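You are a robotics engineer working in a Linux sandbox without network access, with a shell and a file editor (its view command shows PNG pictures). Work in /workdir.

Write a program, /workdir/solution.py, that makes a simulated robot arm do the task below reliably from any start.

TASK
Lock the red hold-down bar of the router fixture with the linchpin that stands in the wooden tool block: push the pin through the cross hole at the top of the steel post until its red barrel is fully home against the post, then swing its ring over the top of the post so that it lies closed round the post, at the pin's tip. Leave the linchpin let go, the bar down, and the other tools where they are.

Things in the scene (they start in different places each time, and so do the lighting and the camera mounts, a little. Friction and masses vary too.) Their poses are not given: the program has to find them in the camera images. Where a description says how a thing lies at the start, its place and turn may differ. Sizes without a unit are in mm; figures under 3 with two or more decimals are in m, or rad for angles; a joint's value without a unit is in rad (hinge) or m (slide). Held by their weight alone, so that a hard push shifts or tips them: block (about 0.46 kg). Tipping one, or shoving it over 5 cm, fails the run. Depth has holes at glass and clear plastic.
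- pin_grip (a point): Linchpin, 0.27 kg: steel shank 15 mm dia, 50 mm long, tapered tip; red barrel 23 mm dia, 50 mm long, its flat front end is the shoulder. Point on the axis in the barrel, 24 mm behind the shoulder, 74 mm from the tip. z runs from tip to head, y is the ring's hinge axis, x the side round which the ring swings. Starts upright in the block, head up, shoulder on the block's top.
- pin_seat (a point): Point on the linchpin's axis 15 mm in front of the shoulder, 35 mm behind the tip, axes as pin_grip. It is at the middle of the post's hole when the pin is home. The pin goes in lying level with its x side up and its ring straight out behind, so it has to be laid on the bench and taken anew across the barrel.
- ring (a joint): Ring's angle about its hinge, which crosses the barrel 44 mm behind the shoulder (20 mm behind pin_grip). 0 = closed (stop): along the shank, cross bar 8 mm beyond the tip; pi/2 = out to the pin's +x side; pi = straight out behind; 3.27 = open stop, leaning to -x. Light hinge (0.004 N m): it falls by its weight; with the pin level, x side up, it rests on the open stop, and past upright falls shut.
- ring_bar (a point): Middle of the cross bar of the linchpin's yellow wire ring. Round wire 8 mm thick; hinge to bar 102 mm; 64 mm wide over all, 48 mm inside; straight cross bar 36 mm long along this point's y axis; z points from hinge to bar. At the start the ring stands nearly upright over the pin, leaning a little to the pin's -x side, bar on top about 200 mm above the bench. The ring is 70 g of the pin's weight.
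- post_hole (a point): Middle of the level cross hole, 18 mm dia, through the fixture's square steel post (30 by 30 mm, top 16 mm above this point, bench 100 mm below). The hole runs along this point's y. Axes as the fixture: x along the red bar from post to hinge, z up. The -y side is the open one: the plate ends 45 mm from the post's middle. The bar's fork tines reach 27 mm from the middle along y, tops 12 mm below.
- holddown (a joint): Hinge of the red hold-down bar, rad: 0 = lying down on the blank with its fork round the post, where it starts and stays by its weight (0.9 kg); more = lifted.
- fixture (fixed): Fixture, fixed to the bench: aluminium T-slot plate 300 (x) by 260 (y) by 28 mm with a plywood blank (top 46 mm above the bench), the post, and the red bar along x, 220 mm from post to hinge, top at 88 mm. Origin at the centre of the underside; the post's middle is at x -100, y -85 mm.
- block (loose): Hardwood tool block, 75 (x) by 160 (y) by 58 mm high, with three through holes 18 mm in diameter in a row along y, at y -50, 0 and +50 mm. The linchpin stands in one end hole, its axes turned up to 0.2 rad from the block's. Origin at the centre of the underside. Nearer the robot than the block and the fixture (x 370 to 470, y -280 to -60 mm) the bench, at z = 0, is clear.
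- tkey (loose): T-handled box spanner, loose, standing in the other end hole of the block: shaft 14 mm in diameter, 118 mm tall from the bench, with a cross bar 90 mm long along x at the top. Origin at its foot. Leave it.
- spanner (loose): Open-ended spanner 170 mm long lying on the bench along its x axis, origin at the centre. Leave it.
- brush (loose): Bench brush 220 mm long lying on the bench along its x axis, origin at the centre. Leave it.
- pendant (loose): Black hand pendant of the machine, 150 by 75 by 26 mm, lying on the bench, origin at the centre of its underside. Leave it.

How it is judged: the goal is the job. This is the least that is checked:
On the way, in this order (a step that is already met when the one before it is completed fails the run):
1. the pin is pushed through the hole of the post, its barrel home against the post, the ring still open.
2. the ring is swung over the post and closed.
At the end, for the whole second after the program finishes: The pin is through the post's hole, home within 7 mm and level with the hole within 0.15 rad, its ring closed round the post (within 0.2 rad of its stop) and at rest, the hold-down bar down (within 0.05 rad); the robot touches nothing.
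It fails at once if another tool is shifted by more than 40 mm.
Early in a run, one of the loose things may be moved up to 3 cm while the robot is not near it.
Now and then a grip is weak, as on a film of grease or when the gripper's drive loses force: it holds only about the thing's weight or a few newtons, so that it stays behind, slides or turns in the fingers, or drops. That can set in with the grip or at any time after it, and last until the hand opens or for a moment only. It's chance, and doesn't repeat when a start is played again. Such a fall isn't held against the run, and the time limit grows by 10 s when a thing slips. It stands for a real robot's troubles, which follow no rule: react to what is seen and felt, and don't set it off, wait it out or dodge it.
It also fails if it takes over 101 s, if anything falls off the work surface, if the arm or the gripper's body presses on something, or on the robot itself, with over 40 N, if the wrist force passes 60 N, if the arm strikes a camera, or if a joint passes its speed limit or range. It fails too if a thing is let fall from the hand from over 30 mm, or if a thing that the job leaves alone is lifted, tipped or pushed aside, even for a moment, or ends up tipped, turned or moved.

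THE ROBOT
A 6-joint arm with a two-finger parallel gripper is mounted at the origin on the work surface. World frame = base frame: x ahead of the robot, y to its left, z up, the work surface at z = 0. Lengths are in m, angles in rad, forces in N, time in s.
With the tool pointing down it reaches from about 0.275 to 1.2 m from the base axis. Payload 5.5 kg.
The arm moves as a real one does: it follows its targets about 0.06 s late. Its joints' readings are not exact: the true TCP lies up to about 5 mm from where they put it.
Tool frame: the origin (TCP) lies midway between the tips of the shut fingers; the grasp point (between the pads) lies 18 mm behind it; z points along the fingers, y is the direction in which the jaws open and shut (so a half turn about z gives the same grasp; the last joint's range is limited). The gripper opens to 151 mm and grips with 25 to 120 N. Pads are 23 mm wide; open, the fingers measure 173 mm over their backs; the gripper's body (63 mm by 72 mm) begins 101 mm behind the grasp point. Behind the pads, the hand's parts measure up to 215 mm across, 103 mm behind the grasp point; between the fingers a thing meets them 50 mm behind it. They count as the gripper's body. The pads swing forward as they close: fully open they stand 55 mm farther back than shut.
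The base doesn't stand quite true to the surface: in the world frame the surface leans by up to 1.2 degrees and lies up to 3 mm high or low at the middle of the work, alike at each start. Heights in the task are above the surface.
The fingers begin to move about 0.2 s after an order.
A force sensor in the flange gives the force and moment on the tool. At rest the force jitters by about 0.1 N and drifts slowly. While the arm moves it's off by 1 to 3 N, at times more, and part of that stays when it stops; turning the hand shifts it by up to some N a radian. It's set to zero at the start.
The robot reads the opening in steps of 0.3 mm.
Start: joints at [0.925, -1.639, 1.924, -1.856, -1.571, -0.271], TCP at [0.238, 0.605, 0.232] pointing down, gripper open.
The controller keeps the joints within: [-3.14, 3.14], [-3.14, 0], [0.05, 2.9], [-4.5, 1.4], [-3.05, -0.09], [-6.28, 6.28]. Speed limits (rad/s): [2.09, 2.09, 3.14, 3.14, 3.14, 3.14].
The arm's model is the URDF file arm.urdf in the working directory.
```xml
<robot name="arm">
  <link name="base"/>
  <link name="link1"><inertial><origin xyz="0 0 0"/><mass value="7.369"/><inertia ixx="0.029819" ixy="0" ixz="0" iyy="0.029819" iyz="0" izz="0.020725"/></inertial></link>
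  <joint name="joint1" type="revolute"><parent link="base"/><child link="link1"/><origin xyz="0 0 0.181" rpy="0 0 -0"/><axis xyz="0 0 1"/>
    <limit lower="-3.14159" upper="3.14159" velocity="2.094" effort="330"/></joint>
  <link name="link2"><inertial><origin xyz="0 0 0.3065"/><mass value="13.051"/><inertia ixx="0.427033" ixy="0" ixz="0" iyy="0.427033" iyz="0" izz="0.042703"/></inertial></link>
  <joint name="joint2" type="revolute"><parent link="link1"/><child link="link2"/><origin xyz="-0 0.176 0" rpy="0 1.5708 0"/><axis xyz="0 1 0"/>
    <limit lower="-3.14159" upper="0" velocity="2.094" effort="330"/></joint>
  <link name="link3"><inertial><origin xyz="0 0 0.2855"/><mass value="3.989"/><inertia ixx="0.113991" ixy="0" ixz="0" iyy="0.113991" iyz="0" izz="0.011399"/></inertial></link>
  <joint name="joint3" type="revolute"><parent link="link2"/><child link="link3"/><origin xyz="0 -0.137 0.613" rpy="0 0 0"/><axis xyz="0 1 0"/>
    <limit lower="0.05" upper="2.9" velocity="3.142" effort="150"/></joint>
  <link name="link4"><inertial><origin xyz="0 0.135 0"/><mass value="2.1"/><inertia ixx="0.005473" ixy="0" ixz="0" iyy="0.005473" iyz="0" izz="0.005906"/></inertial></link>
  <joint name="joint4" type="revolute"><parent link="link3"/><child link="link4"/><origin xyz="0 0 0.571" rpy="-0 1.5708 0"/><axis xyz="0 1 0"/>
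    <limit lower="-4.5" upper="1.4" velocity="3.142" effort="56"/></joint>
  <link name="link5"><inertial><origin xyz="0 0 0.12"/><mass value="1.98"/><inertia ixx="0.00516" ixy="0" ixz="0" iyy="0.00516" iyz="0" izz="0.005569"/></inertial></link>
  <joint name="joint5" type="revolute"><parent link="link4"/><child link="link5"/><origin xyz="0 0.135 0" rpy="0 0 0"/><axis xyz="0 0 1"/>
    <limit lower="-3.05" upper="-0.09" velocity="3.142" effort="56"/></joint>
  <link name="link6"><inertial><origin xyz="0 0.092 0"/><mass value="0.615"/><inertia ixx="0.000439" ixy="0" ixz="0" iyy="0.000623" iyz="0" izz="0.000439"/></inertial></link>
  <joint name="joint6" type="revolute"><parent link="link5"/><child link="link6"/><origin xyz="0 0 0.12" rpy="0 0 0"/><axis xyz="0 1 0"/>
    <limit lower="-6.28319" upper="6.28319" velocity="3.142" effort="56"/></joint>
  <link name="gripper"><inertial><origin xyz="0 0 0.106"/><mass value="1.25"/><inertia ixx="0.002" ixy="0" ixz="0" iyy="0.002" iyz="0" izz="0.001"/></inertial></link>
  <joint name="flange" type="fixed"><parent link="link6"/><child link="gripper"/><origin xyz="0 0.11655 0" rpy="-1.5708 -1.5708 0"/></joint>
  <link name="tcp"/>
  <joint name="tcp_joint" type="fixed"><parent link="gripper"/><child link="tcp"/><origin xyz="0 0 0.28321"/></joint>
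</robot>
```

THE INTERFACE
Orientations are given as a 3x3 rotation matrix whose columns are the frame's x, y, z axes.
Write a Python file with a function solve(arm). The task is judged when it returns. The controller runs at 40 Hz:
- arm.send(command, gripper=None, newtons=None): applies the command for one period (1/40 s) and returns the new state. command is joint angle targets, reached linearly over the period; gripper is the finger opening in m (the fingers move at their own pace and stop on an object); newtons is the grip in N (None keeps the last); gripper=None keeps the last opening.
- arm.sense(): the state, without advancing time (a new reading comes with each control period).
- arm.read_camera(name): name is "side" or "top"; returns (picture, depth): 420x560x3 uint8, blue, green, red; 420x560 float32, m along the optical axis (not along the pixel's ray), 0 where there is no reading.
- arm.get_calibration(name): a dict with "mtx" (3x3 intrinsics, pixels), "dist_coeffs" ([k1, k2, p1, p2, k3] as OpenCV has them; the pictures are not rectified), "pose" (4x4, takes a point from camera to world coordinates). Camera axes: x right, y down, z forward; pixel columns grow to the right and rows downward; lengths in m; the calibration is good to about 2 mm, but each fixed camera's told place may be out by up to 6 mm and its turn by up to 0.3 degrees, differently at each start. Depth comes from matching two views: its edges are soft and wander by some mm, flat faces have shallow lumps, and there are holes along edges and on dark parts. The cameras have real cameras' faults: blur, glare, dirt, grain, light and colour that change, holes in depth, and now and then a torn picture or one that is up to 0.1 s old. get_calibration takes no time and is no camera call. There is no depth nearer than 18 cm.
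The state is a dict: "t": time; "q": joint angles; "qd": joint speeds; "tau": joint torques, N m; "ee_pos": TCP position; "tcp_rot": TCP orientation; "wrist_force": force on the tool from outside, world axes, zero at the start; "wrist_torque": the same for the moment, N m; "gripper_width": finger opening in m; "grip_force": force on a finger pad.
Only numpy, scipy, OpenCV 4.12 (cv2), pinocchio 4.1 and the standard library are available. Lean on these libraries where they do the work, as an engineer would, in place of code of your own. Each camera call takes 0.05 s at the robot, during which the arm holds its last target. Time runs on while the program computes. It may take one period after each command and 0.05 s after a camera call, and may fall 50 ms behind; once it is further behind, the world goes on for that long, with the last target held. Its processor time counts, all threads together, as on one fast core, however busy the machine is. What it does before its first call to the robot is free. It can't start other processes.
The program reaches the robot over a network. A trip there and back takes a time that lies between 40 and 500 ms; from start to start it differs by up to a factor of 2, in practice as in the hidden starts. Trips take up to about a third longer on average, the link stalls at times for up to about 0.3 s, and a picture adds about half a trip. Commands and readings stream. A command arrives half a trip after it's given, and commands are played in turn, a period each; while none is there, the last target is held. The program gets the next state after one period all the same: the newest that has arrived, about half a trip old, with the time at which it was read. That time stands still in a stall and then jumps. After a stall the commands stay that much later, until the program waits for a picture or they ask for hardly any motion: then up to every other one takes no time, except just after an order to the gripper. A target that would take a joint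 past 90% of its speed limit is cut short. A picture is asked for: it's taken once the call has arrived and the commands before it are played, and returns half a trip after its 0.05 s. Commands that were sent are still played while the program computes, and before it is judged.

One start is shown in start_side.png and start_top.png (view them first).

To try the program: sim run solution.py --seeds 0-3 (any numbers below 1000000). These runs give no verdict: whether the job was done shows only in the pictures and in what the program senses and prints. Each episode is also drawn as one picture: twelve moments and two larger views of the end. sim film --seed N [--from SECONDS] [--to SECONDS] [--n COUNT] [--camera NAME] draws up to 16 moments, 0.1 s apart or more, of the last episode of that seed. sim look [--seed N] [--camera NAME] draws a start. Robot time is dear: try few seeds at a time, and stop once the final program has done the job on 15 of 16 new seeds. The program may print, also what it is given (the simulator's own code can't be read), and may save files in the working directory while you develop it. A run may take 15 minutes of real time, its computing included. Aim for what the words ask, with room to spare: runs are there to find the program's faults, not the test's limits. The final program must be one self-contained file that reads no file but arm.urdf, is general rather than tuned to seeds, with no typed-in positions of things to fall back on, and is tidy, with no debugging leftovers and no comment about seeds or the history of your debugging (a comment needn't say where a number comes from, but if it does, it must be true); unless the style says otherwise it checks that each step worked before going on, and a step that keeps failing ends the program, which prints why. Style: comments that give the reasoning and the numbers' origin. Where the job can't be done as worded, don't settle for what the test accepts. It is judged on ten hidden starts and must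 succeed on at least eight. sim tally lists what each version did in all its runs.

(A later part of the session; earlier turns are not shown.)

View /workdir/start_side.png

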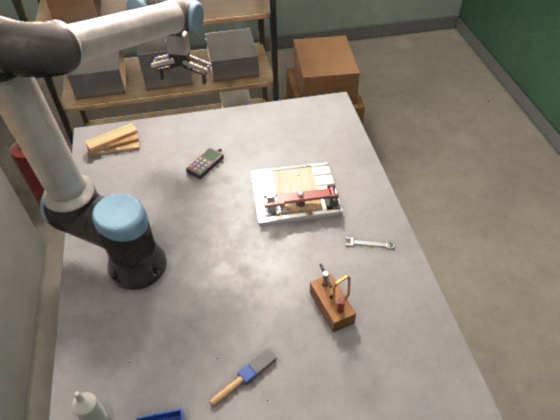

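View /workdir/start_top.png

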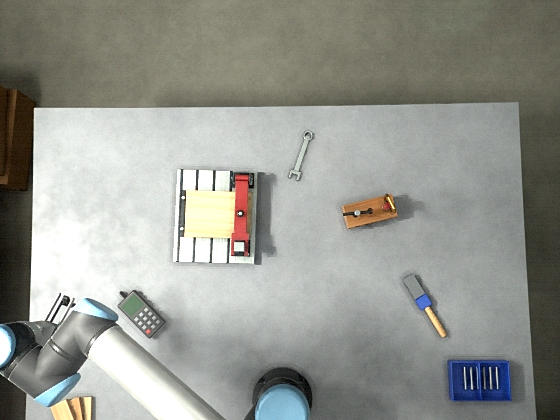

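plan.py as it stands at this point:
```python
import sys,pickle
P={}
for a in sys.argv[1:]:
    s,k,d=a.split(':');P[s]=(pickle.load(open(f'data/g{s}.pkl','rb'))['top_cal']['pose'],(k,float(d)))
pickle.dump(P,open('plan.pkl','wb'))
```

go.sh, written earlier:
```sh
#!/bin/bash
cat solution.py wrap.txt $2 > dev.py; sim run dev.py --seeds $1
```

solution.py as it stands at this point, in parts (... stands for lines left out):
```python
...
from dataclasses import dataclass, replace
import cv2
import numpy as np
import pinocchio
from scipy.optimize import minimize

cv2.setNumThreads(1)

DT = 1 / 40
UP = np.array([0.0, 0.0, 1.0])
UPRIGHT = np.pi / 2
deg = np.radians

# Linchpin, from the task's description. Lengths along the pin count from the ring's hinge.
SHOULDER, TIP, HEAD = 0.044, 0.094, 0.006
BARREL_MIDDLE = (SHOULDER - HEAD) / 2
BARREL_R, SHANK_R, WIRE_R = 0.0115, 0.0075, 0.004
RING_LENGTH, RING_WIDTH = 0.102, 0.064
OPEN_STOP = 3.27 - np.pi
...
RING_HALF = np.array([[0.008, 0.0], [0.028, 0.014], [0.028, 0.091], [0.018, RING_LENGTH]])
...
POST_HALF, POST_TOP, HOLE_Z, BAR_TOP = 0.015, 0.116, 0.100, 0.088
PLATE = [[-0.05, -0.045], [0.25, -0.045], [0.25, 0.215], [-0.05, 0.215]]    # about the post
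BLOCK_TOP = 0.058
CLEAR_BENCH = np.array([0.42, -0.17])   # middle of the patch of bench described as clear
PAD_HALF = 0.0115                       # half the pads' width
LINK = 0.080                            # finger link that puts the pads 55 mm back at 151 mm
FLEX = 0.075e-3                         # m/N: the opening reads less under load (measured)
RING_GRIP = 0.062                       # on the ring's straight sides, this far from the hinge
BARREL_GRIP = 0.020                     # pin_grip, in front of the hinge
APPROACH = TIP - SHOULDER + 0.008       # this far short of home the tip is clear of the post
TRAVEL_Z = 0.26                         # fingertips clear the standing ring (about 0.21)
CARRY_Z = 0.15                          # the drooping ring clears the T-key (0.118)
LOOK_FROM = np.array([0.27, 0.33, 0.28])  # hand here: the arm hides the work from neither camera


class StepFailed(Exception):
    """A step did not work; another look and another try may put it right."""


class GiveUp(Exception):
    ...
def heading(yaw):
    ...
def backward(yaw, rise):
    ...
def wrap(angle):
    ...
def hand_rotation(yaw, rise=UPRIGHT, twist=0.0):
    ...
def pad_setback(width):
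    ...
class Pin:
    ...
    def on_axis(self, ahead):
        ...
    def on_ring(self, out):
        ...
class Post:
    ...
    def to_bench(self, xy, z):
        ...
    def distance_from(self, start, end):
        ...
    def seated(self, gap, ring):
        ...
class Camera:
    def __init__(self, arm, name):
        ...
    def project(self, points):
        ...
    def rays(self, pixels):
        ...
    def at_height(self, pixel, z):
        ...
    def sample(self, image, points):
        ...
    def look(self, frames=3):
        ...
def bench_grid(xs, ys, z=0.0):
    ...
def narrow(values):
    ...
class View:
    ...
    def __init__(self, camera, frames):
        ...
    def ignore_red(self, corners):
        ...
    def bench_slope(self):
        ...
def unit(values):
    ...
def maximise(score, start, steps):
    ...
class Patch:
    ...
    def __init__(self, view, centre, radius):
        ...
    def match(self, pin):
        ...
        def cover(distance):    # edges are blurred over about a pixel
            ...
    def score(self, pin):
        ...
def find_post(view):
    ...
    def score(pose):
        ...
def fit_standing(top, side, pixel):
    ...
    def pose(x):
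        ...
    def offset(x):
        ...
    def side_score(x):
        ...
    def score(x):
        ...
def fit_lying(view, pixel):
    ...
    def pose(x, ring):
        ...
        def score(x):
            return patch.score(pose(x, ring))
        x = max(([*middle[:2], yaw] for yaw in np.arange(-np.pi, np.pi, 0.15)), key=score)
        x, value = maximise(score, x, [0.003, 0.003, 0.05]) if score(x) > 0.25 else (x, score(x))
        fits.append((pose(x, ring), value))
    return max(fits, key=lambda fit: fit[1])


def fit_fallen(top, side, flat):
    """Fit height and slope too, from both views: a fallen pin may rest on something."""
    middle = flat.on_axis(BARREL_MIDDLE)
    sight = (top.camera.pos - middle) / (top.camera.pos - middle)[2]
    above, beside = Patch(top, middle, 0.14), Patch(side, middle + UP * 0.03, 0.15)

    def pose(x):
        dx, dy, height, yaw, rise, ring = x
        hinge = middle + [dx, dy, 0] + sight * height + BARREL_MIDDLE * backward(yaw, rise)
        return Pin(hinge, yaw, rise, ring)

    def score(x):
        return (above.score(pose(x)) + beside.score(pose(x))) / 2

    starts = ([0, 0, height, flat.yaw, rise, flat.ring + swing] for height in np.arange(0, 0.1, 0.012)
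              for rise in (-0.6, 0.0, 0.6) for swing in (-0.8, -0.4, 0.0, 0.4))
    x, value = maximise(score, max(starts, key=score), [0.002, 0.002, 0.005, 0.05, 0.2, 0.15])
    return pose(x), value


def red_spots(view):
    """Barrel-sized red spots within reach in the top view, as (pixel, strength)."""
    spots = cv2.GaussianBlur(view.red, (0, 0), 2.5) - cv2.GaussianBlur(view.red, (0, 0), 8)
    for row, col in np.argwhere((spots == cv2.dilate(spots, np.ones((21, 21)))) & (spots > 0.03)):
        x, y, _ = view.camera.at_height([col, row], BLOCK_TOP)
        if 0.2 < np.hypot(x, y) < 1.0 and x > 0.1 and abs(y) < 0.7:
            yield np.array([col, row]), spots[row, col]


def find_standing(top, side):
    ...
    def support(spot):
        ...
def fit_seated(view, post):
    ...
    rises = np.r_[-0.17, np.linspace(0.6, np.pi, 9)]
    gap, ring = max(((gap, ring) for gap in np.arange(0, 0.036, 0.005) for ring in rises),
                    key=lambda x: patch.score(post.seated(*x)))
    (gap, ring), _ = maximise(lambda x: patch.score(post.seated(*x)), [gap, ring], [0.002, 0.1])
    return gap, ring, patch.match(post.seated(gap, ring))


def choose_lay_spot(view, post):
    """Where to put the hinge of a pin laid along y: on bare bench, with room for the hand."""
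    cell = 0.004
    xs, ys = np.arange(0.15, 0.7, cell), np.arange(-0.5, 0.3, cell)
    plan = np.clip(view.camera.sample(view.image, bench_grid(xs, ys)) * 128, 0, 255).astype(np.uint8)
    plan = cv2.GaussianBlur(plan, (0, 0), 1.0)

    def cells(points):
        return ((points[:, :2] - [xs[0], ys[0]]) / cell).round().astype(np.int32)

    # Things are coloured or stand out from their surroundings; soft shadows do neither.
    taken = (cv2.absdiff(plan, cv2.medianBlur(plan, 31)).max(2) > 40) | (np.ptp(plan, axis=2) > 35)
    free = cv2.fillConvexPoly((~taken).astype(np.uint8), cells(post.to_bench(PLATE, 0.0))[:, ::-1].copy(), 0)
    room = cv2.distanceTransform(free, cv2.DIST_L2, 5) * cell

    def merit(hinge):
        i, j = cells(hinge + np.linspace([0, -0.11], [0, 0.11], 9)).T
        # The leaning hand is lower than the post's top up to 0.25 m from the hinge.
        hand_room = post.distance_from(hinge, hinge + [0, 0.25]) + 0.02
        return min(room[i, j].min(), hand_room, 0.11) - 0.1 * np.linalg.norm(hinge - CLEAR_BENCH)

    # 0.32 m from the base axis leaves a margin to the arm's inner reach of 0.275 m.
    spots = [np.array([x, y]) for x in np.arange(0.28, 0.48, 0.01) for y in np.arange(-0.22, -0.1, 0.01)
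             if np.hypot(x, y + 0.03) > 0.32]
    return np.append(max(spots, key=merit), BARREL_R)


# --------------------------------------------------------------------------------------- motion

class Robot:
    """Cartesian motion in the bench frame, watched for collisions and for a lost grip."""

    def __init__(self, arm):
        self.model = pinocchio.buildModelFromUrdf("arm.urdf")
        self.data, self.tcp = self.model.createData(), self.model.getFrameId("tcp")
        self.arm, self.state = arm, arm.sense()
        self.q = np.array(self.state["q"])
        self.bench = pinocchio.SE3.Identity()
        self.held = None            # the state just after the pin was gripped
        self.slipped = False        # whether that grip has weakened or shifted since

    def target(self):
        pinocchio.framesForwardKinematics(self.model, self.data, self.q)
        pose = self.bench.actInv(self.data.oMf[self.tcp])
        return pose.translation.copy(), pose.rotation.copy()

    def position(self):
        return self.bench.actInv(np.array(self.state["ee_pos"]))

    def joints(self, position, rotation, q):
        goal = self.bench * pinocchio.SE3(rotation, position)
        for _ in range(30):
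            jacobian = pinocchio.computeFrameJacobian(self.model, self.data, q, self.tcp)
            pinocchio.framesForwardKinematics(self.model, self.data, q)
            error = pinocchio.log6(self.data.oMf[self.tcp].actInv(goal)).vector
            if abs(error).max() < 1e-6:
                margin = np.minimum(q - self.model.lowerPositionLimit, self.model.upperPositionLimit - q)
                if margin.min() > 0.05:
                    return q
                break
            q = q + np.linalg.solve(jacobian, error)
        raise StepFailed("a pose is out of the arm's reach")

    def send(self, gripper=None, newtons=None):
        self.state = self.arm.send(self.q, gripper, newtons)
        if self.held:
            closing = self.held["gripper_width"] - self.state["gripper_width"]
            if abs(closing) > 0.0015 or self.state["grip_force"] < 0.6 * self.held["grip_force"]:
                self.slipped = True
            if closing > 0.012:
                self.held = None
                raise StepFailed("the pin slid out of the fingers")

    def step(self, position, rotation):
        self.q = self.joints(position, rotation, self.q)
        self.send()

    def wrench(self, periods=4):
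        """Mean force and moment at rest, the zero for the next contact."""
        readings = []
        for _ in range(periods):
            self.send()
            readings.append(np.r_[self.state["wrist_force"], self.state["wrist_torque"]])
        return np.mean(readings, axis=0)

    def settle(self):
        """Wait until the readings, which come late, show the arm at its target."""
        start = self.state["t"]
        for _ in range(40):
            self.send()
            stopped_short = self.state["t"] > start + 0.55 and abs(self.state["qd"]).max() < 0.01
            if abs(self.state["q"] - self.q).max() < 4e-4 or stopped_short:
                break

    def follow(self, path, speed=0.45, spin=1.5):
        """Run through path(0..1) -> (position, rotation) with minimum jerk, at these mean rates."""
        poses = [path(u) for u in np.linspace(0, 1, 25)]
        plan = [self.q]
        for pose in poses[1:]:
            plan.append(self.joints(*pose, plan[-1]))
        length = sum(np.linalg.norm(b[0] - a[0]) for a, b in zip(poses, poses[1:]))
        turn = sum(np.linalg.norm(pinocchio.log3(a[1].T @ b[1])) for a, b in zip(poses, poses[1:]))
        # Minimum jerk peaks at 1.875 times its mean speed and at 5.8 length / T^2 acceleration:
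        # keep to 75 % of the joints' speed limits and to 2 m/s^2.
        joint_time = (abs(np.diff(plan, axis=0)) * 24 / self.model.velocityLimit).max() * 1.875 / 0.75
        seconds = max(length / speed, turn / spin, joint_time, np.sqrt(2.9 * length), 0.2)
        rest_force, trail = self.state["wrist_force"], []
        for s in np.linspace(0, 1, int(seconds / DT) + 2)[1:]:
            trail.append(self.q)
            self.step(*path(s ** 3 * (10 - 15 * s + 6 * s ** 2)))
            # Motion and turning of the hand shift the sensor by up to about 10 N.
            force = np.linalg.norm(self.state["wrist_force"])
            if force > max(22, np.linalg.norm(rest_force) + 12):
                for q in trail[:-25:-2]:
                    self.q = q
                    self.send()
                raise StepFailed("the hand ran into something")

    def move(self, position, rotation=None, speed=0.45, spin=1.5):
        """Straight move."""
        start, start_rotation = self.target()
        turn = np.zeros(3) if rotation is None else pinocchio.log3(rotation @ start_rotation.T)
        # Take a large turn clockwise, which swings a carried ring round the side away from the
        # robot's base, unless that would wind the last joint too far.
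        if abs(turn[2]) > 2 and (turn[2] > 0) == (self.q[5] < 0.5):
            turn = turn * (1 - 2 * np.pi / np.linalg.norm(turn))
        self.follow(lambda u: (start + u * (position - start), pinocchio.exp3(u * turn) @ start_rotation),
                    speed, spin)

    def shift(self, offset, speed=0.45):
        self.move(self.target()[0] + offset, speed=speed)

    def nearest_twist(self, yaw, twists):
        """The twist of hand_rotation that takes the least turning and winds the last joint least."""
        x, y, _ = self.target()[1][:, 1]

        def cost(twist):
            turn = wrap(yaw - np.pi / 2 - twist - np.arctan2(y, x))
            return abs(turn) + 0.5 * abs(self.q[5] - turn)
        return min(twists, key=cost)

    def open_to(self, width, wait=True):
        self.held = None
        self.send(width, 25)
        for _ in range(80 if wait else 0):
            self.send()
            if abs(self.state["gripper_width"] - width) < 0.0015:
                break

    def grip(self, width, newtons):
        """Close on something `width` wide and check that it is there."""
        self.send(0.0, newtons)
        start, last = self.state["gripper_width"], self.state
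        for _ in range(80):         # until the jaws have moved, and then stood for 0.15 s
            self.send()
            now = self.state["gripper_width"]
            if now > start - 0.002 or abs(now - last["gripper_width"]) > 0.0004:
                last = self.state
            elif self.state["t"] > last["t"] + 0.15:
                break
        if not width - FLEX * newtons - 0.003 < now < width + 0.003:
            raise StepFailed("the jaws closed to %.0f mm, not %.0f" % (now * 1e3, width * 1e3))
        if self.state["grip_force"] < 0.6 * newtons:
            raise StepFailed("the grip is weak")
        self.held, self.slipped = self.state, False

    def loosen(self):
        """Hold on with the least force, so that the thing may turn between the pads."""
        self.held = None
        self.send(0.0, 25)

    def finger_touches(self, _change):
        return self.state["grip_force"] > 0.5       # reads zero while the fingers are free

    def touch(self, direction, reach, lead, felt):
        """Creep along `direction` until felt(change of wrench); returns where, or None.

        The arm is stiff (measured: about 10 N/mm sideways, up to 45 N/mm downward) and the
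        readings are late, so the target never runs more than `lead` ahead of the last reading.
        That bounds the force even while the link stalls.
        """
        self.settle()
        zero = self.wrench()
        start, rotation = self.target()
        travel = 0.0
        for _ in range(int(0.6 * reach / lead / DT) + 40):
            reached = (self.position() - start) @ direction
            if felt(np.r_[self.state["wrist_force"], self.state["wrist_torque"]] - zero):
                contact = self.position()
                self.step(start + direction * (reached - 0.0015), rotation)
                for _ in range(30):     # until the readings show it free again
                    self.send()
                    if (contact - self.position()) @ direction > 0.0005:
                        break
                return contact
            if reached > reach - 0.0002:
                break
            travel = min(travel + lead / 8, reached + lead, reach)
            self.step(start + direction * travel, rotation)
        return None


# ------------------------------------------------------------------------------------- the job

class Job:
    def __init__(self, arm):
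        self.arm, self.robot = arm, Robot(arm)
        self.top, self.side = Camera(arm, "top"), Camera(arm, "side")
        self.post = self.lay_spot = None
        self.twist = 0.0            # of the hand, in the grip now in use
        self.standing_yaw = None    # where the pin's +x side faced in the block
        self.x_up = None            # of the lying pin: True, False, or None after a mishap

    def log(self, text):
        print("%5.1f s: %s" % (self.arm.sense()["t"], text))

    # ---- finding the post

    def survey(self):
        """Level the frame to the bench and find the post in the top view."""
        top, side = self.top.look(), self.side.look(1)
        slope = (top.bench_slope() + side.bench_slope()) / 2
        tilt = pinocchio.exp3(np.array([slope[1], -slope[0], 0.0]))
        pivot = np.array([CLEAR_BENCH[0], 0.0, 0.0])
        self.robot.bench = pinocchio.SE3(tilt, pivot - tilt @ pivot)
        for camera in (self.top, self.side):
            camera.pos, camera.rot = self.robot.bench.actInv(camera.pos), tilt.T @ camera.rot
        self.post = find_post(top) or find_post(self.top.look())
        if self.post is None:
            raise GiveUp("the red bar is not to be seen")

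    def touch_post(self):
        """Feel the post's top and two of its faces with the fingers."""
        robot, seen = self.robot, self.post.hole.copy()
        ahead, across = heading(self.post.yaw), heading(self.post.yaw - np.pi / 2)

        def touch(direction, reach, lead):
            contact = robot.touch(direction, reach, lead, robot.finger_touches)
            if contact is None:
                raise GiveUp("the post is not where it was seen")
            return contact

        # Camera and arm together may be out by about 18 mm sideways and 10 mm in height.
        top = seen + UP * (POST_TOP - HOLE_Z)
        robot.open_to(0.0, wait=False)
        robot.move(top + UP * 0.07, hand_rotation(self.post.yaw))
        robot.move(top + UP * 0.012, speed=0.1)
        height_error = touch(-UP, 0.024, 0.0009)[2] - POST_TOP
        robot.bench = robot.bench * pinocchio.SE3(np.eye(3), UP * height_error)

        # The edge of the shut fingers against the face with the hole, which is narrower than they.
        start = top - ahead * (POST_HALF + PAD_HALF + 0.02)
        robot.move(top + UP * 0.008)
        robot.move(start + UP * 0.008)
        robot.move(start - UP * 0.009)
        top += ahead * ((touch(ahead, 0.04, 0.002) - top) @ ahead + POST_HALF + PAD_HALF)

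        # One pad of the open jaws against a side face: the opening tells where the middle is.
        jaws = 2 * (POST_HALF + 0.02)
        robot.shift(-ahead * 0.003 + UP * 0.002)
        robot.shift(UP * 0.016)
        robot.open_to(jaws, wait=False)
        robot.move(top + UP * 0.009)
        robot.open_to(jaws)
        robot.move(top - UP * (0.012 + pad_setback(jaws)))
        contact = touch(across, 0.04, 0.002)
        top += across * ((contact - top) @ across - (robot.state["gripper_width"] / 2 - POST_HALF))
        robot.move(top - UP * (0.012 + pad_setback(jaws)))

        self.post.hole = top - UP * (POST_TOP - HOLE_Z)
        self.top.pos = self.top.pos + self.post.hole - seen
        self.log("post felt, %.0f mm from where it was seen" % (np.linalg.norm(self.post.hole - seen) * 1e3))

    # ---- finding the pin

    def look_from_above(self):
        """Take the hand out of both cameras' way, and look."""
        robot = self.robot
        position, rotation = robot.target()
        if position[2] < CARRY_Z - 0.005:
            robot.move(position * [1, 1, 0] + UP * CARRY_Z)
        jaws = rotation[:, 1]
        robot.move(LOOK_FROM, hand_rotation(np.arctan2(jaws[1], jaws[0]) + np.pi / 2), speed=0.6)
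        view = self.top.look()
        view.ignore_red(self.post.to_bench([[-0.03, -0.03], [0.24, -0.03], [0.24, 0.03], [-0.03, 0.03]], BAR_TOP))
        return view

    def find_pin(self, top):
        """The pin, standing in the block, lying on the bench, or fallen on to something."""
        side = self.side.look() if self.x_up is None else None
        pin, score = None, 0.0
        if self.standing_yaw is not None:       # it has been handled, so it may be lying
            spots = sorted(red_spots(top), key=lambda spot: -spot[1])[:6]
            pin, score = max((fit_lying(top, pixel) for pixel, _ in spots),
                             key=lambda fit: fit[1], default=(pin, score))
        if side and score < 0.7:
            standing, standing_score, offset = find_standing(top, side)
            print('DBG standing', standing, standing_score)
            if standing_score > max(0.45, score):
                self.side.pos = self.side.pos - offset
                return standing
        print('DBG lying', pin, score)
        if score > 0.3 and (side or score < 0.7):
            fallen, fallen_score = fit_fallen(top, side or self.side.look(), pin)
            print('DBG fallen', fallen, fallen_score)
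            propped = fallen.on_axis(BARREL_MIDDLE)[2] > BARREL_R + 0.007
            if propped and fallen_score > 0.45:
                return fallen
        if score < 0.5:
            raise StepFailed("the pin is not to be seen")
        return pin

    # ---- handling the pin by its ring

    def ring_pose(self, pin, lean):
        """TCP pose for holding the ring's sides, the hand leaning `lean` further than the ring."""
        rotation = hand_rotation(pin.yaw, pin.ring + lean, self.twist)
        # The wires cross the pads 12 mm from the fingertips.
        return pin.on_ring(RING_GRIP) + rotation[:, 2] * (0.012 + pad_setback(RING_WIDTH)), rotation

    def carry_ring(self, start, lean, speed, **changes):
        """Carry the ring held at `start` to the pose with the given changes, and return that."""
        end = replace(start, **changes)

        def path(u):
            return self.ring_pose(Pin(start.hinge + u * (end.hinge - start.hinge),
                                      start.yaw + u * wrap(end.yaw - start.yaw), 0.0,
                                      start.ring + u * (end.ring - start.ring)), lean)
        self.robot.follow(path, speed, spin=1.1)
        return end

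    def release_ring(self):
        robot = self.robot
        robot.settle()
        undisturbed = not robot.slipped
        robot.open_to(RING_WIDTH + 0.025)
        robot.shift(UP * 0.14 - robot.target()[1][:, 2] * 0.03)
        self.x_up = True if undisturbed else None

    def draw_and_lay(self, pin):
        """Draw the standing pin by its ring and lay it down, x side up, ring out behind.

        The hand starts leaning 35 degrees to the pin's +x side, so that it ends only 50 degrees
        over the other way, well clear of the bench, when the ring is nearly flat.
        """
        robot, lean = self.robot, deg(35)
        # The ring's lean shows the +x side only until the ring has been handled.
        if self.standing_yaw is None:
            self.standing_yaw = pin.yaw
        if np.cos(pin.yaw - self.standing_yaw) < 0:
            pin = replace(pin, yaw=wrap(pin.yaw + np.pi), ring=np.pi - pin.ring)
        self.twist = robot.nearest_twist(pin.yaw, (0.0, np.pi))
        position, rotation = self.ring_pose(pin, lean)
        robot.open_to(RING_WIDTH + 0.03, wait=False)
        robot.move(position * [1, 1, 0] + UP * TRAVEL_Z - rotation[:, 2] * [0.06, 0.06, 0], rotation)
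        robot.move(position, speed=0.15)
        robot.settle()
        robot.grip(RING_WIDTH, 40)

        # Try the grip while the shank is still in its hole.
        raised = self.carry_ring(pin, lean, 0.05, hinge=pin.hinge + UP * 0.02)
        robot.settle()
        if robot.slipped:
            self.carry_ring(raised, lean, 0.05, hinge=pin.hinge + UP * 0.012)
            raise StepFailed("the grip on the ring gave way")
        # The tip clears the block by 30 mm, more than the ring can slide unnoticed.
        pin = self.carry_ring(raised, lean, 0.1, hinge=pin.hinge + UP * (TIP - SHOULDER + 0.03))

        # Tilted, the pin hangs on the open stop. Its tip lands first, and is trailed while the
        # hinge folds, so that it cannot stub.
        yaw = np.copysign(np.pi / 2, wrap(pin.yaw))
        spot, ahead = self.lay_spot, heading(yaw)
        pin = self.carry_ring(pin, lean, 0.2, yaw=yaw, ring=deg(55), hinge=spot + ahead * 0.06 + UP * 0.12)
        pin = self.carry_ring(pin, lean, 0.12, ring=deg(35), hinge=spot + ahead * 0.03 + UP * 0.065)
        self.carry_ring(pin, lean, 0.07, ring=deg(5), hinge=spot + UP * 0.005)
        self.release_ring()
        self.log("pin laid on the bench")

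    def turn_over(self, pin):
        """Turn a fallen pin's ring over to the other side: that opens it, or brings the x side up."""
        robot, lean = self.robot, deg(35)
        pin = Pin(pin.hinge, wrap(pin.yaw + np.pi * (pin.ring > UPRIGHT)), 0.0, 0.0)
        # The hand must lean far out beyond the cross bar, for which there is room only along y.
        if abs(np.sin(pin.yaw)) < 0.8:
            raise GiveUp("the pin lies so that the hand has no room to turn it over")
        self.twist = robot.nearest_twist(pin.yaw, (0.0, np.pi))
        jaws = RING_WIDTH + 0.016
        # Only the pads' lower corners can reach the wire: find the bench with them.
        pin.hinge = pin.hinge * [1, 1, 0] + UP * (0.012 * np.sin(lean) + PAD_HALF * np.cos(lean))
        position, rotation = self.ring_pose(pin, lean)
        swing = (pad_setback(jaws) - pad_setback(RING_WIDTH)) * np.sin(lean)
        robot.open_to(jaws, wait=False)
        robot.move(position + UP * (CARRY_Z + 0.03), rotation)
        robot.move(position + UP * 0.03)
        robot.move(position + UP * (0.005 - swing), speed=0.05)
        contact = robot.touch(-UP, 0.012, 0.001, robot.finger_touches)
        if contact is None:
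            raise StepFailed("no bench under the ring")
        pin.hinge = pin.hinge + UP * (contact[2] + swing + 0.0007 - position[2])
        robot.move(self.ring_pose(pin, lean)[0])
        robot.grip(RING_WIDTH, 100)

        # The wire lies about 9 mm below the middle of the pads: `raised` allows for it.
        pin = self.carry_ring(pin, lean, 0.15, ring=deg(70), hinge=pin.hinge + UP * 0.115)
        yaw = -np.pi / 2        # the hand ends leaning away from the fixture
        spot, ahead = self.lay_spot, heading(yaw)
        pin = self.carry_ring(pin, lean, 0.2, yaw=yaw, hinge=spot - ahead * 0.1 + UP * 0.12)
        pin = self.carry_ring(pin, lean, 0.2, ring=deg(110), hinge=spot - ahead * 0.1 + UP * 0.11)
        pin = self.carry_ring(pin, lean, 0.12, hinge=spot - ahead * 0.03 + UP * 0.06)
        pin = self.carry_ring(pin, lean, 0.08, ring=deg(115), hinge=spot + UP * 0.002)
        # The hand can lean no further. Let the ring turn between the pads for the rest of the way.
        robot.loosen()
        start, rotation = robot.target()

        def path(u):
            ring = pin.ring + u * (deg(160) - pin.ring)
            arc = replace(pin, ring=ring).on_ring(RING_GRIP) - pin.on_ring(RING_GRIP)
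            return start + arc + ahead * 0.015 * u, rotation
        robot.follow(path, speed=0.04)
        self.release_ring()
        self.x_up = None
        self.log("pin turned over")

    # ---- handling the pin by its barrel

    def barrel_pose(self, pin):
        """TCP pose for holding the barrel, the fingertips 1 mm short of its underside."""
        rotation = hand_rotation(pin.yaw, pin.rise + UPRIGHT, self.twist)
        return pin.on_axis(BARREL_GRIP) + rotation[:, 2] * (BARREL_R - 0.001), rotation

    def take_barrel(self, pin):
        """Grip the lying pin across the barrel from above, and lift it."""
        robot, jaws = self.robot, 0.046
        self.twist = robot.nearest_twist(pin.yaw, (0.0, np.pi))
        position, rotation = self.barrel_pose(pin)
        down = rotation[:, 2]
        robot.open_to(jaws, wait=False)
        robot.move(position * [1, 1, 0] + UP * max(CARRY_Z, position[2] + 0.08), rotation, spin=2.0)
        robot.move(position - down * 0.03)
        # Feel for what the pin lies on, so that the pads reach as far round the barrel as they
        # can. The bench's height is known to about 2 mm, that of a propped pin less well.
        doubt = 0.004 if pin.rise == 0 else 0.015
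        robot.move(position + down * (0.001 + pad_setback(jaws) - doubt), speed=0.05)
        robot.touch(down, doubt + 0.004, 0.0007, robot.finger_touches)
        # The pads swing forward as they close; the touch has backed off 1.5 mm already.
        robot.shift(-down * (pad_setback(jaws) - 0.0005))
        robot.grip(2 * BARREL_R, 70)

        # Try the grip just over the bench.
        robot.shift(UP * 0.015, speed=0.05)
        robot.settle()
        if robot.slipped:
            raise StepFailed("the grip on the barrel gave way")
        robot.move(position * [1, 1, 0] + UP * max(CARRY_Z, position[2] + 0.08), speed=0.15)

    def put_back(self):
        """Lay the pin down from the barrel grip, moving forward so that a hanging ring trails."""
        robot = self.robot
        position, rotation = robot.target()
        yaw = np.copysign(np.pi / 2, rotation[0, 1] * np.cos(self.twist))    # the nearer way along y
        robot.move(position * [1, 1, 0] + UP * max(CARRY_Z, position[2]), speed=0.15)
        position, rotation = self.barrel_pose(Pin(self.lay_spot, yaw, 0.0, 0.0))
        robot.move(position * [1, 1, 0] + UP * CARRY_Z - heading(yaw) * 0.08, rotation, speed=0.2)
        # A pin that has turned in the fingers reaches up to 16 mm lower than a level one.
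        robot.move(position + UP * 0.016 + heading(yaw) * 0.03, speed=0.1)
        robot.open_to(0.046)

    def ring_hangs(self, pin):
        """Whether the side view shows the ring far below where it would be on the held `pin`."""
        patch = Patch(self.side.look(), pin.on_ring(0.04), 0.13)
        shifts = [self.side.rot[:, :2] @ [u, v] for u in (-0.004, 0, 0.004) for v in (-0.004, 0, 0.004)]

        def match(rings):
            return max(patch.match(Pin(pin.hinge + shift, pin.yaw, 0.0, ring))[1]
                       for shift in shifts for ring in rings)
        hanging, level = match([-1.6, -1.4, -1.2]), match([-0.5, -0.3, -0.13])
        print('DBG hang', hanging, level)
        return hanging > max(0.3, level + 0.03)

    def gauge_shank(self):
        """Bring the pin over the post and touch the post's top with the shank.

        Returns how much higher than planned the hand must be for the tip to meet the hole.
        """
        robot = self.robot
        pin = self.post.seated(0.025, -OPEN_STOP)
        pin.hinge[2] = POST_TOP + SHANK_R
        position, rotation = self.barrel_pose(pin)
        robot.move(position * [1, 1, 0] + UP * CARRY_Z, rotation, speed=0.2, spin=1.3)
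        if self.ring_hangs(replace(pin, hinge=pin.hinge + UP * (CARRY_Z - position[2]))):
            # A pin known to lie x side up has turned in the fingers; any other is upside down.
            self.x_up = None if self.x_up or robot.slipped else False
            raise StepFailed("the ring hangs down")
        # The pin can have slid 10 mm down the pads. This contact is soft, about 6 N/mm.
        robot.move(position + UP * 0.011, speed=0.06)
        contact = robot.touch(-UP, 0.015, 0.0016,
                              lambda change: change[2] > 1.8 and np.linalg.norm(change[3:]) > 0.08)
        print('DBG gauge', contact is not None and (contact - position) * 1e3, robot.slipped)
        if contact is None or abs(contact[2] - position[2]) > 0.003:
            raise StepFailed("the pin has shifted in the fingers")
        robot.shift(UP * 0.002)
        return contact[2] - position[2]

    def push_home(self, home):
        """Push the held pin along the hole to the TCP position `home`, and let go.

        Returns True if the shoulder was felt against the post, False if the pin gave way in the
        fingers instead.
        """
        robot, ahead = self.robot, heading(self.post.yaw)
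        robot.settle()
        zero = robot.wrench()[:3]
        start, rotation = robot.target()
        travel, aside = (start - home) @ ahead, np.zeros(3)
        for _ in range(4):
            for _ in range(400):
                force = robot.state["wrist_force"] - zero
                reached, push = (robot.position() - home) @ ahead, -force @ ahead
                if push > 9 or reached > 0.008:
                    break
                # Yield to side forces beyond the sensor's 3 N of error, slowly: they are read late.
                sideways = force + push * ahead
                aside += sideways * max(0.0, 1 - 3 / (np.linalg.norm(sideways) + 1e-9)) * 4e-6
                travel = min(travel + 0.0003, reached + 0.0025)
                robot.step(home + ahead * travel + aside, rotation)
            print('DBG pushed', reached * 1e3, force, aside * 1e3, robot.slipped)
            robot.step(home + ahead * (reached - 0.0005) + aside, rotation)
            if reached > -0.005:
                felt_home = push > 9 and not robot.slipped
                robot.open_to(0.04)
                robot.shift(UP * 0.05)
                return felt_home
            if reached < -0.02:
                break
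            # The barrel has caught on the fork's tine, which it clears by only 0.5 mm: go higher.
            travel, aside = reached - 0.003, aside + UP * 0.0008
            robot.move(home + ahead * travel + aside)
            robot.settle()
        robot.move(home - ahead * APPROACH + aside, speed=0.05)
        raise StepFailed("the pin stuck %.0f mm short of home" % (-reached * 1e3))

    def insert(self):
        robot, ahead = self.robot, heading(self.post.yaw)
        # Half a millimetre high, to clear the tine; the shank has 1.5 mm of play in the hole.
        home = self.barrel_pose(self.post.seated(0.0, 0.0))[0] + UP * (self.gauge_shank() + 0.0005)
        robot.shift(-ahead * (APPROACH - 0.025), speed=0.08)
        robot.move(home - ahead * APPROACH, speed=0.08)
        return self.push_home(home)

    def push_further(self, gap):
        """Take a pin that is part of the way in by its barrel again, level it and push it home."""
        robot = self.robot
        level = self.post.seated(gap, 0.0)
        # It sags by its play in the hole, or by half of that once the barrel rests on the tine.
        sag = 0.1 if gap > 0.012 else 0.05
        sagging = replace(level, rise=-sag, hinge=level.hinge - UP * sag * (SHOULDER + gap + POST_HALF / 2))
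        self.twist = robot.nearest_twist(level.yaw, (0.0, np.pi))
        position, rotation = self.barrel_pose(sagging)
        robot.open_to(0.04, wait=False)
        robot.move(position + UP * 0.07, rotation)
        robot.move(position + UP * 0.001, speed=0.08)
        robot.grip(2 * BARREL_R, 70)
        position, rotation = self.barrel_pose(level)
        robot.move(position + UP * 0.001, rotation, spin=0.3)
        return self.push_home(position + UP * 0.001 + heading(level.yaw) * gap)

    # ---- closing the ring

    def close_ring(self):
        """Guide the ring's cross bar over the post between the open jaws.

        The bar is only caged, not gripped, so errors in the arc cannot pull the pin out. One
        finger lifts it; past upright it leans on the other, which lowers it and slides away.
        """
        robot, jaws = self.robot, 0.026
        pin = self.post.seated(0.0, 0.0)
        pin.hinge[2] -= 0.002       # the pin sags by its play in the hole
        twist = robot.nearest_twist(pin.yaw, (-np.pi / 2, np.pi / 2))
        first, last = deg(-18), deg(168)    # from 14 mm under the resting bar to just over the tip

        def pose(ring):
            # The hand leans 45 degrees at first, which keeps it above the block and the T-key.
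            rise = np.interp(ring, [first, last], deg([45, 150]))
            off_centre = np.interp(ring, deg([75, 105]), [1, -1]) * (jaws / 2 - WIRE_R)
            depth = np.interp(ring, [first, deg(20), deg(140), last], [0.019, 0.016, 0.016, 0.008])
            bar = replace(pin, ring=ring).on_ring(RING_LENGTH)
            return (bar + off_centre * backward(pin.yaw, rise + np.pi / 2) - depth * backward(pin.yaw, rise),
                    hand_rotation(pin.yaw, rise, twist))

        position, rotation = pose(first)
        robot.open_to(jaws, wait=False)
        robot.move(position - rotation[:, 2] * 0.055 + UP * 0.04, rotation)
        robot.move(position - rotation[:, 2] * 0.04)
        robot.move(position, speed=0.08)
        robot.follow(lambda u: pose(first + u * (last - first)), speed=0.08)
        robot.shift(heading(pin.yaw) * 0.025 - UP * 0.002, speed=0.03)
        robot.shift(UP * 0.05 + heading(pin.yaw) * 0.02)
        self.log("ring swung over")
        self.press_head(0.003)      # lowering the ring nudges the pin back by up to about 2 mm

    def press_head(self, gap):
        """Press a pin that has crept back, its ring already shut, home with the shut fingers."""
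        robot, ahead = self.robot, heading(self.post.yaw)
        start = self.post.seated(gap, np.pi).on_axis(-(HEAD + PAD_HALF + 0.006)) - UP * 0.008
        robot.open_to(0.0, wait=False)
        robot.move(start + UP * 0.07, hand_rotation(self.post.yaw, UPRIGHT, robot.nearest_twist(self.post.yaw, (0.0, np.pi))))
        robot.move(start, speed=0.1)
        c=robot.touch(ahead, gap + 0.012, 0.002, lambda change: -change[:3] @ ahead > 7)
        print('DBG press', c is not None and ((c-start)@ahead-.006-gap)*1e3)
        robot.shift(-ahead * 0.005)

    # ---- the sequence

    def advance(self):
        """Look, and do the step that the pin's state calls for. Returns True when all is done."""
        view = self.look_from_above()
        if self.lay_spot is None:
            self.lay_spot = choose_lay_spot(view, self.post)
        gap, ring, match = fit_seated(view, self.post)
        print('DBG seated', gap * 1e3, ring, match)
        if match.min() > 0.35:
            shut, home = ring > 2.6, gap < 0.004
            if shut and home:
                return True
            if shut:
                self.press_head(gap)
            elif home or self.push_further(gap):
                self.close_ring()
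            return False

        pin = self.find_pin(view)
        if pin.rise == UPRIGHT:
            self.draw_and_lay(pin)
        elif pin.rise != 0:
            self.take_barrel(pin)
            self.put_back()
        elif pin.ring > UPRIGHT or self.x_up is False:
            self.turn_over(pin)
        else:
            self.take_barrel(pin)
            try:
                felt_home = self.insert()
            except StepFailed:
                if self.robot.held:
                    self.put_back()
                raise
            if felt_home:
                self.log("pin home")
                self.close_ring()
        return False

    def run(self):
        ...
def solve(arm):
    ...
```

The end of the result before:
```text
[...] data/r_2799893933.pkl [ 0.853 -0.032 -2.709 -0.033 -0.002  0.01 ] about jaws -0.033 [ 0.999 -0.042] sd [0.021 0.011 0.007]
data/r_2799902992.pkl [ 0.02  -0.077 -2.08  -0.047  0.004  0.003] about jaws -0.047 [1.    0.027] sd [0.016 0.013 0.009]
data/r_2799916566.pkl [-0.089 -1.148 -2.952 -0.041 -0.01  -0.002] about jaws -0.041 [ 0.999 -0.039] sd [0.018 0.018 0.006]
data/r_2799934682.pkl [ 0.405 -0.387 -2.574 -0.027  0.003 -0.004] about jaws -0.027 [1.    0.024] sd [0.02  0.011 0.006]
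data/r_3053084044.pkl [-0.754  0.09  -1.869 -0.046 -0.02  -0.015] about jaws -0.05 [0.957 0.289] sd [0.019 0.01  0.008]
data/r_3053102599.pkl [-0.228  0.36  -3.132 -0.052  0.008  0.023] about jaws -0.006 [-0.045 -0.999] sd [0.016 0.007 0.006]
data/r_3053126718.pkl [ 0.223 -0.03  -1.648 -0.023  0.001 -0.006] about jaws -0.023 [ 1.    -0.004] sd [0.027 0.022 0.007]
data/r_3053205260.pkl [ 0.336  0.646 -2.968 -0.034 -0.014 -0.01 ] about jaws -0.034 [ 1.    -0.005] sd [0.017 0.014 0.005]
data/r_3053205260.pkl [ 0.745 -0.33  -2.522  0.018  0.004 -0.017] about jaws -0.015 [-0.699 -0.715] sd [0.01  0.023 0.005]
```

```bash
cd /workdir; python3 - <<'E'
s=open('solution.py').read()
def rep(a,b):
    global s
    assert a in s,a
    s=s.replace(a,b)
def between(a,b,new):
    global s
    i=s.index(a);j=s.index(b,i);s=s[:i]+new+s[j:]
between("def fit_fallen","def red_spots",'''def fit_height(top, side, flat):
    """Slide a pin fitted as lying on the bench up the top camera's ray until the side view agrees."""
    sight = (top.camera.pos - flat.hinge) / (top.camera.pos - flat.hinge)[2]
    patch = Patch(side, flat.hinge + UP * 0.03, 0.15)
    return max((replace(flat, hinge=flat.hinge + sight * height, ring=flat.ring + swing)
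                for height in np.arange(0, 0.1, 0.004) for swing in np.arange(-0.8, 0.9, 0.2)),
               key=patch.score)


''')
between("def choose_lay_spot","# ------",'''class BenchMap:
    """How far each place on the bench is from the nearest thing, from a top view."""
    CELL, CORNER = 0.004, np.array([0.1, -0.7])

    def __init__(self, view, post):
        self.post = post
        grid = bench_grid(*(np.arange(low, high, self.CELL) for low, high in zip(self.CORNER, (0.9, 0.5))))
        plan = np.clip(view.camera.sample(view.image, grid) * 128, 0, 255).astype(np.uint8)
        plan = cv2.GaussianBlur(plan, (0, 0), 1.0)
        # Things are coloured or stand out from their surroundings; soft shadows do neither.
        taken = (cv2.absdiff(plan, cv2.medianBlur(plan, 31)).max(2) > 40) | (np.ptp(plan, axis=2) > 35)
        free = (~taken).astype(np.uint8)
        cv2.fillConvexPoly(free, self.cells(post.to_bench(PLATE, 0.0))[:, ::-1].copy(), 0)
        self.distance = cv2.distanceTransform(free, cv2.DIST_L2, 5) * self.CELL

    def cells(self, points):
        return ((points[:, :2] - self.CORNER) / self.CELL).round().astype(np.int32)

    def room(self, start, end):
        """The least distance from a line to any thing."""
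        i, j = self.cells(np.linspace(start, end, 12)).clip(0, np.array(self.distance.shape) - 1).T
        return self.distance[i, j].min()

    def lay_spot(self):
        """Where to put the hinge of a pin laid along y: on bare bench, with room for the hand."""
        def merit(hinge):
            # The leaning hand is lower than the post's top up to 0.25 m from the hinge.
            hand_room = self.post.distance_from(hinge, hinge + [0, 0.25]) + 0.02
            pin_room = self.room(hinge - [0, 0.11], hinge + [0, 0.11])
            return min(pin_room, hand_room, 0.11) - 0.1 * np.linalg.norm(hinge - CLEAR_BENCH)

        # 0.32 m from the base axis leaves a margin to the arm's inner reach.
        spots = [np.array([x, y]) for x in np.arange(0.28, 0.48, 0.01) for y in np.arange(-0.22, -0.1, 0.01)
                 if np.hypot(x, y + 0.03) > 0.32]
        return np.append(max(spots, key=merit), BARREL_R)


''')
rep("self.lay_spot = choose_lay_spot(view, self.post)","self.map = BenchMap(view, self.post)\n            self.lay_spot = self.map.lay_spot()")
rep("self.post = self.lay_spot = None","self.post = self.map = self.lay_spot = None")
rep("CARRY_Z = 0.15                          # the drooping ring clears the T-key (0.118)","CARRY_Z = 0.16                          # a held pin clears the T-key, a hanging ring the block")
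between("        if score > 0.3 and (side or score < 0.7):","    # ---- handling the pin by its ring",'''        if score < 0.45:
            raise StepFailed("the pin is not to be seen")
        if side and self.map.room(pin.on_axis(TIP), pin.on_ring(RING_LENGTH)) < 0.01:
            raised = fit_height(top, side, pin)
            print('DBG raised', raised)
            # The height is good to about 10 mm.
            if raised.hinge[2] > BARREL_R + 0.015:
                return raised
        return pin

''')
between("        down = rotation[:, 2]\n","        robot.grip(2 * BARREL_R, 70)",'''        robot.open_to(jaws, wait=False)
        robot.move(position * [1, 1, 0] + UP * CARRY_Z, rotation, spin=2.0)
        robot.move(position + UP * 0.03)
        # Feel for what the pin lies on, so that the pads reach as far round the barrel as they
        # can. The bench's height is known to about 2 mm, that of a pin on some thing less well.
        doubt = 0.004 if pin.hinge[2] == BARREL_R else 0.016
        robot.move(position + UP * (doubt - 0.001 - pad_setback(jaws)), speed=0.05)
        robot.touch(-UP, doubt + 0.004, 0.0007, robot.finger_touches)
        # The pads swing forward as they close; the touch has backed off 1.5 mm already.
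        robot.shift(UP * (pad_setback(jaws) - 0.0005))
''')
rep("robot.move(position * [1, 1, 0] + UP * max(CARRY_Z, position[2] + 0.08), speed=0.15)","robot.move(position * [1, 1, 0] + UP * CARRY_Z, speed=0.15)")
between("    def put_back","    def gauge_shank",'''    def drag_clear(self, pin):
        """Hook the shut fingers into the ring and pull the pin away from what it leans on."""
        robot = self.robot
        inside = pin.on_ring(RING_GRIP) * [1, 1, 0]
        pull = max((-heading(pin.yaw + turn) * 0.1 for turn in (0.0, -0.4, 0.4, -0.8, 0.8)),
                   key=lambda pull: min(self.map.room(inside + pull / 2, inside + 1.2 * pull), 0.06))
        if self.map.room(inside, inside + pull) < 0.025:
            raise GiveUp("the pin lies where the hand has no room to take it")
        robot.open_to(0.0, wait=False)
        robot.move(inside + UP * CARRY_Z, hand_rotation(pin.yaw, UPRIGHT, robot.nearest_twist(pin.yaw, (0.0, np.pi))))
        robot.move(inside + UP * 0.03)
        robot.move(inside + UP * 0.005, speed=0.05)
        robot.touch(-UP, 0.009, 0.0007, robot.finger_touches)
        robot.shift(pull + UP * 0.001, speed=0.07)
        robot.shift(-0.08 * pull)
        self.log("pin dragged clear")

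    def put_back(self, tilt=0.0):
        """Lay the pin down from the barrel grip, the hand tipped forward by `tilt`.

        A ring that hangs straight down would stub on the bench, so the path is nearly level
        where the ring lands and steepens only as the ring trails. It ends 16 mm high, which
        leaves room for a pin that has turned in the fingers.
        """
        robot, ahead = self.robot, heading(np.pi / 2)

        def pose(u):
            forward = -0.11 + 0.18 * u
            height = np.interp(forward, [-0.11, -0.04, 0.0, 0.07], [0.107, 0.099, 0.084, BARREL_R + 0.016])
            grip = self.lay_spot * [1, 1, 0] + ahead * forward + UP * height
            return self.barrel_pose(Pin(grip + BARREL_GRIP * backward(np.pi / 2, tilt), np.pi / 2, tilt, 0.0))

        position, rotation = pose(0.0)
        robot.move(robot.target()[0] * [1, 1, 0] + UP * CARRY_Z, speed=0.15)
        robot.move(position * [1, 1, 0] + UP * CARRY_Z, hand_rotation(np.pi / 2, UPRIGHT, self.twist), speed=0.2)
        robot.move(position, rotation, speed=0.1)
        robot.follow(pose, speed=0.1)
        robot.open_to(0.046)

    def check_in_hand(self):
        """Show the held pin side-on to the side camera; put it back if it does not sit right."""
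        level = Pin(self.lay_spot * [1, 1, 0] + UP * (CARRY_Z + BARREL_R), np.pi, 0.0, -OPEN_STOP)
        self.robot.move(*self.barrel_pose(level), speed=0.2)
        patch = Patch(self.side.look(), level.on_ring(0.03), 0.13)
        shifts = [self.side.rot[:, :2] @ [u, v] for u in (-0.004, 0, 0.004) for v in (-0.004, 0, 0.004)]

        def match(pin):
            return max(patch.match(replace(pin, hinge=pin.hinge + shift))[1] for shift in shifts)

        # Upside down, the ring hangs from its hinge; turned in the fingers, it stays on its stop.
        upside_down = [replace(level, ring=-UPRIGHT + swing) for swing in (-0.1, 0.0, 0.1)]
        turned = [Pin(level.on_axis(BARREL_GRIP) + BARREL_GRIP * backward(level.yaw, rise), level.yaw,
                      rise, rise - OPEN_STOP) for rise in np.arange(-1.5, 0.3, 0.1)]
        seen = max(turned + upside_down, key=match)
        print('DBG in hand', seen.rise, seen.ring, match(seen), max(map(match, upside_down)))
        if match(seen) < 0.3 or seen.ring > -OPEN_STOP - 0.25:
            return
        if seen.rise == 0:
            self.x_up = False
            self.put_back(0.21)     # the hinge's friction then leaves the ring trailing by 0.1 rad
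            raise StepFailed("the pin lay x side down")
        self.put_back(min(-seen.rise, deg(45)))
        raise StepFailed("the pin has turned in the fingers")

''')
between("        if self.ring_hangs(","        # The pin can have slid","")
between("        elif pin.rise != 0:","            try:\n                felt_home",'''        elif np.hypot(*pin.on_axis(BARREL_GRIP)[:2]) < INNER_REACH:
            raise GiveUp("the pin has fallen too near the robot's base")
        elif pin.hinge[2] > BARREL_R:
            self.take_barrel(pin)
            self.put_back()
        elif pin.ring > UPRIGHT or self.x_up is False:
            self.turn_over(pin)
        elif self.x_up is None and self.is_cramped(pin):
            self.drag_clear(pin)
        else:
            self.take_barrel(pin)
            self.check_in_hand()
''')
rep('''    # ---- the sequence
''','''    # ---- the sequence

    def is_cramped(self, pin):
        """Whether the lying pin leans on something, or leaves the fingers no room by its barrel."""
        grip, finger = pin.on_axis(BARREL_GRIP), heading(pin.yaw + np.pi / 2) * 0.03
        return (self.map.room(pin.hinge, pin.on_axis(TIP)) < 0.004
                or self.map.room(grip - finger, grip + finger) < PAD_HALF + 0.004)
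''')
rep("LOOK_FROM =","INNER_REACH = 0.27\nLOOK_FROM =")
rep("        self.press_head(0.003)      # lowering the ring nudges the pin back by up to about 2 mm\n","""        # Lowering the ring nudges the pin back by up to about 2 mm. Pressing it home takes 5 s.
        if robot.state["t"] < TIME_LIMIT - 10:
            self.press_head(0.003)
""")
rep("DT = 1 / 40","DT = 1 / 40\nTIME_LIMIT = 101")
rep('''        if abs(np.sin(pin.yaw)) < 0.8:''','''        beyond = pin.hinge - heading(pin.yaw) * 0.33
        if abs(np.sin(pin.yaw)) < 0.8 or self.post.distance_from(pin.hinge, beyond) < 0.07:''')
open('solution.py','w').write(s)
E
python3 plan.py 12:ring:2.1 16:flip:0 17:barrel:9.5 15:barrel:7.8; ./go.sh 15-17 inj.txt
```

```text
seed 15: ran (95.42 s, 1.83 s of it while the program computed)
  peaks (forces smoothed over 0.04 s; joint_speed as a share of its limit): {'wrist_N': 23.16, 'joint_speed': 0.74}
  printed:
    PLAN ('barrel', 7.8)
    LOG data/r_3292670231.pkl
     13.3 s: post felt, 4 mm from where it was seen
    DBG seated -6.360232949256898 1.514603266118969 [0.209 0.039]
    DBG standing Pin(hinge=array([ 0.528, -0.372,  0.102]), yaw=-1.5472993151027674, rise=1.5707963267948966, ring=1.4421276962234186) 0.756387123832382
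     27.5 s: pin laid on the bench
    DBG seated -6.9096172377467155 1.5094067193557874 [0.201 0.029]
    DBG lying Pin(hinge=array([ 0.357, -0.175,  0.011]), yaw=-1.5857348333428605, rise=0.0, ring=-0.07) 0.9077222625699137
    DBG in hand -0.09999999999999876 -0.22840734641020566 0.6433183950972725 0.05240746652562543
    INJECT 43.6167 [0.408 0.074 0.118]
    DBG gauge [-0.193  0.054  0.357] False
     44.4 s: the pin slid out of the fingers; looking again
    DBG seated 36.37466430664063 0.6614356994628906 [0.16  0.135]
    DBG lying Pin(hinge=array([0.421, 0.054, 0.011]), yaw=1.2521755470604807, rise=0.0, ring=-0.07) 0.7838531731628381
    DBG raised Pin(hinge=array([0.421, 0.054, 0.024]), yaw=1.2521755470604807, rise=0.0, ring=-0.8700000000000001)
     54.0 s: pin dragged clear
    DBG seated 27.703438758850098 0.6747559547424317 [-0.015  0.079]
    DBG lying Pin(hinge=array([ 0.397, -0.02 ,  0.011]), yaw=1.2487542158222071, rise=0.0, ring=-0.07) 0.8947813100438018
    DBG in hand 1.3322676295501878e-15 -0.12840734641020557 0.6604917823217883 0.06554099140475513
    DBG gauge [-0.132  0.037  0.221] False
    DBG pushed -0.6787000752800446 [ -3.736 -10.367   1.301] [0. 0. 0.] False
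     78.7 s: pin home
     87.2 s: ring swung over
    DBG press 0.2892336914574285
    DBG seated 1.2685203552246094 3.098709066706248 [0.922 0.783]
     94.1 s: done: the pin is home and its ring is shut
seed 16: stopped at 67.25 s: the force at the wrist passed 60 N (67.25 s, 1.08 s of it while the program computed)
  peaks (forces smoothed over 0.04 s; joint_speed as a share of its limit): {'wrist_N': 68.42, 'joint_speed': 0.75}
  printed:
    PLAN ('flip', 0.0)
    LOG data/r_3292676489.pkl
     14.0 s: post felt, 6 mm from where it was seen
    DBG seated -0.2981739044189453 1.26387087305321 [0.299 0.05 ]
    DBG standing Pin(hinge=array([ 0.492, -0.234,  0.102]), yaw=-1.180791823586097, rise=1.5707963267948966, ring=1.4873886553622797) 0.7149430874556193
     26.2 s: pin laid on the bench
    DBG seated -2.857415144797415 1.455494582046698 [0.296 0.111]
    DBG lying Pin(hinge=array([ 0.285, -0.183,  0.011]), yaw=1.5663651609615226, rise=0.0, ring=-0.07) 0.8932580156015045
    DBG in hand 0.0 -1.4707963267948965 0.3783345726543648 0.3783345726543648
     48.4 s: the pin lay x side down; looking again
    DBG seated 1.2899868246167896 1.4431445637707965 [0.201 0.029]
    DBG lying Pin(hinge=array([ 0.287, -0.125,  0.011]), yaw=1.5734199574334944, rise=0.0, ring=-0.07) 0.8689341860387801
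seed 17: stopped at 101.01 s: out of time (101.01 s, 1.35 s of it while the program computed)
  peaks (forces smoothed over 0.04 s; joint_speed as a share of its limit): {'wrist_N': 25.47, 'joint_speed': 0.74}
  printed:
    PLAN ('barrel', 9.5)
    LOG data/r_3292657984.pkl
     13.1 s: post felt, 9 mm from where it was seen
    DBG seated -21.430864471942186 1.6370763788141796 [0.057 0.008]
    DBG standing Pin(hinge=array([ 0.514, -0.281,  0.102]), yaw=-1.422950907818244, rise=1.5707963267948966, ring=1.4673002093249459) 0.7617453657036342
     26.4 s: pin laid on the bench
    DBG seated -20.64680767059326 1.6481781760838368 [ 0.09  -0.002]
    DBG lying Pin(hinge=array([ 0.348, -0.167,  0.011]), yaw=-1.5606328341159263, rise=0.0, ring=-0.07) 0.9296301949512668
    DBG in hand 1.3322676295501878e-15 -0.12840734641020557 0.6348998035252283 0.0604974816781328
    DBG gauge [-0.213  0.051  0.271] False
    INJECT 44.3083 [0.44  0.039 0.094]
     45.1 s: the pin slid out of the fingers; looking again
    DBG seated 53.51495438814163 -0.4029097539186478 [0.909 0.72 ]
     50.9 s: the jaws closed to 0 mm, not 23; looking again
    DBG seated 53.52276283502579 -0.40406964838504794 [0.909 0.718]
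     56.7 s: the jaws closed to -0 mm, not 23; looking again
    DBG seated 53.361081067472696 -0.4020789957419038 [0.906 0.728]
     62.5 s: the jaws closed to -0 mm, not 23; looking again
    DBG seated 53.51495438814163 -0.4029097539186478 [0.908 0.713]
     68.3 s: the jaws closed to 0 mm, not 23; looking again
    DBG seated 53.51495438814163 -0.4029097539186478 [0.91  0.715]
     74.2 s: the jaws closed to -0 mm, not 23; looking again
    DBG seated 53.41278233472258 -0.40072301545180383 [0.909 0.716]
     80.0 s: the jaws closed to 0 mm, not 23; looking again
    DBG seated 53.5119617683813 -0.4026833426486701 [0.909 0.72 ]
     85.8 s: the jaws closed to 0 mm, not 23; looking again
    DBG seated 53.43104772450534 -0.3991330089001349 [0.908 0.718]
     91.6 s: the jaws closed to 0 mm, not 23; looking again
    DBG seated 53.42649566405453 -0.40305275585735223 [0.905 0.726]
     97.6 s: the jaws closed to -0 mm, not 23; looking again
    DBG seated 53.39194583077915 -0.3953188313101419 [0.907 0.714]
seed 15 drawn, picture: /workdir/pics/film_69_15.png
seed 16 drawn, picture: /workdir/pics/film_69_16.png
seed 17 drawn, picture: /workdir/pics/film_69_17.png
3 run
```

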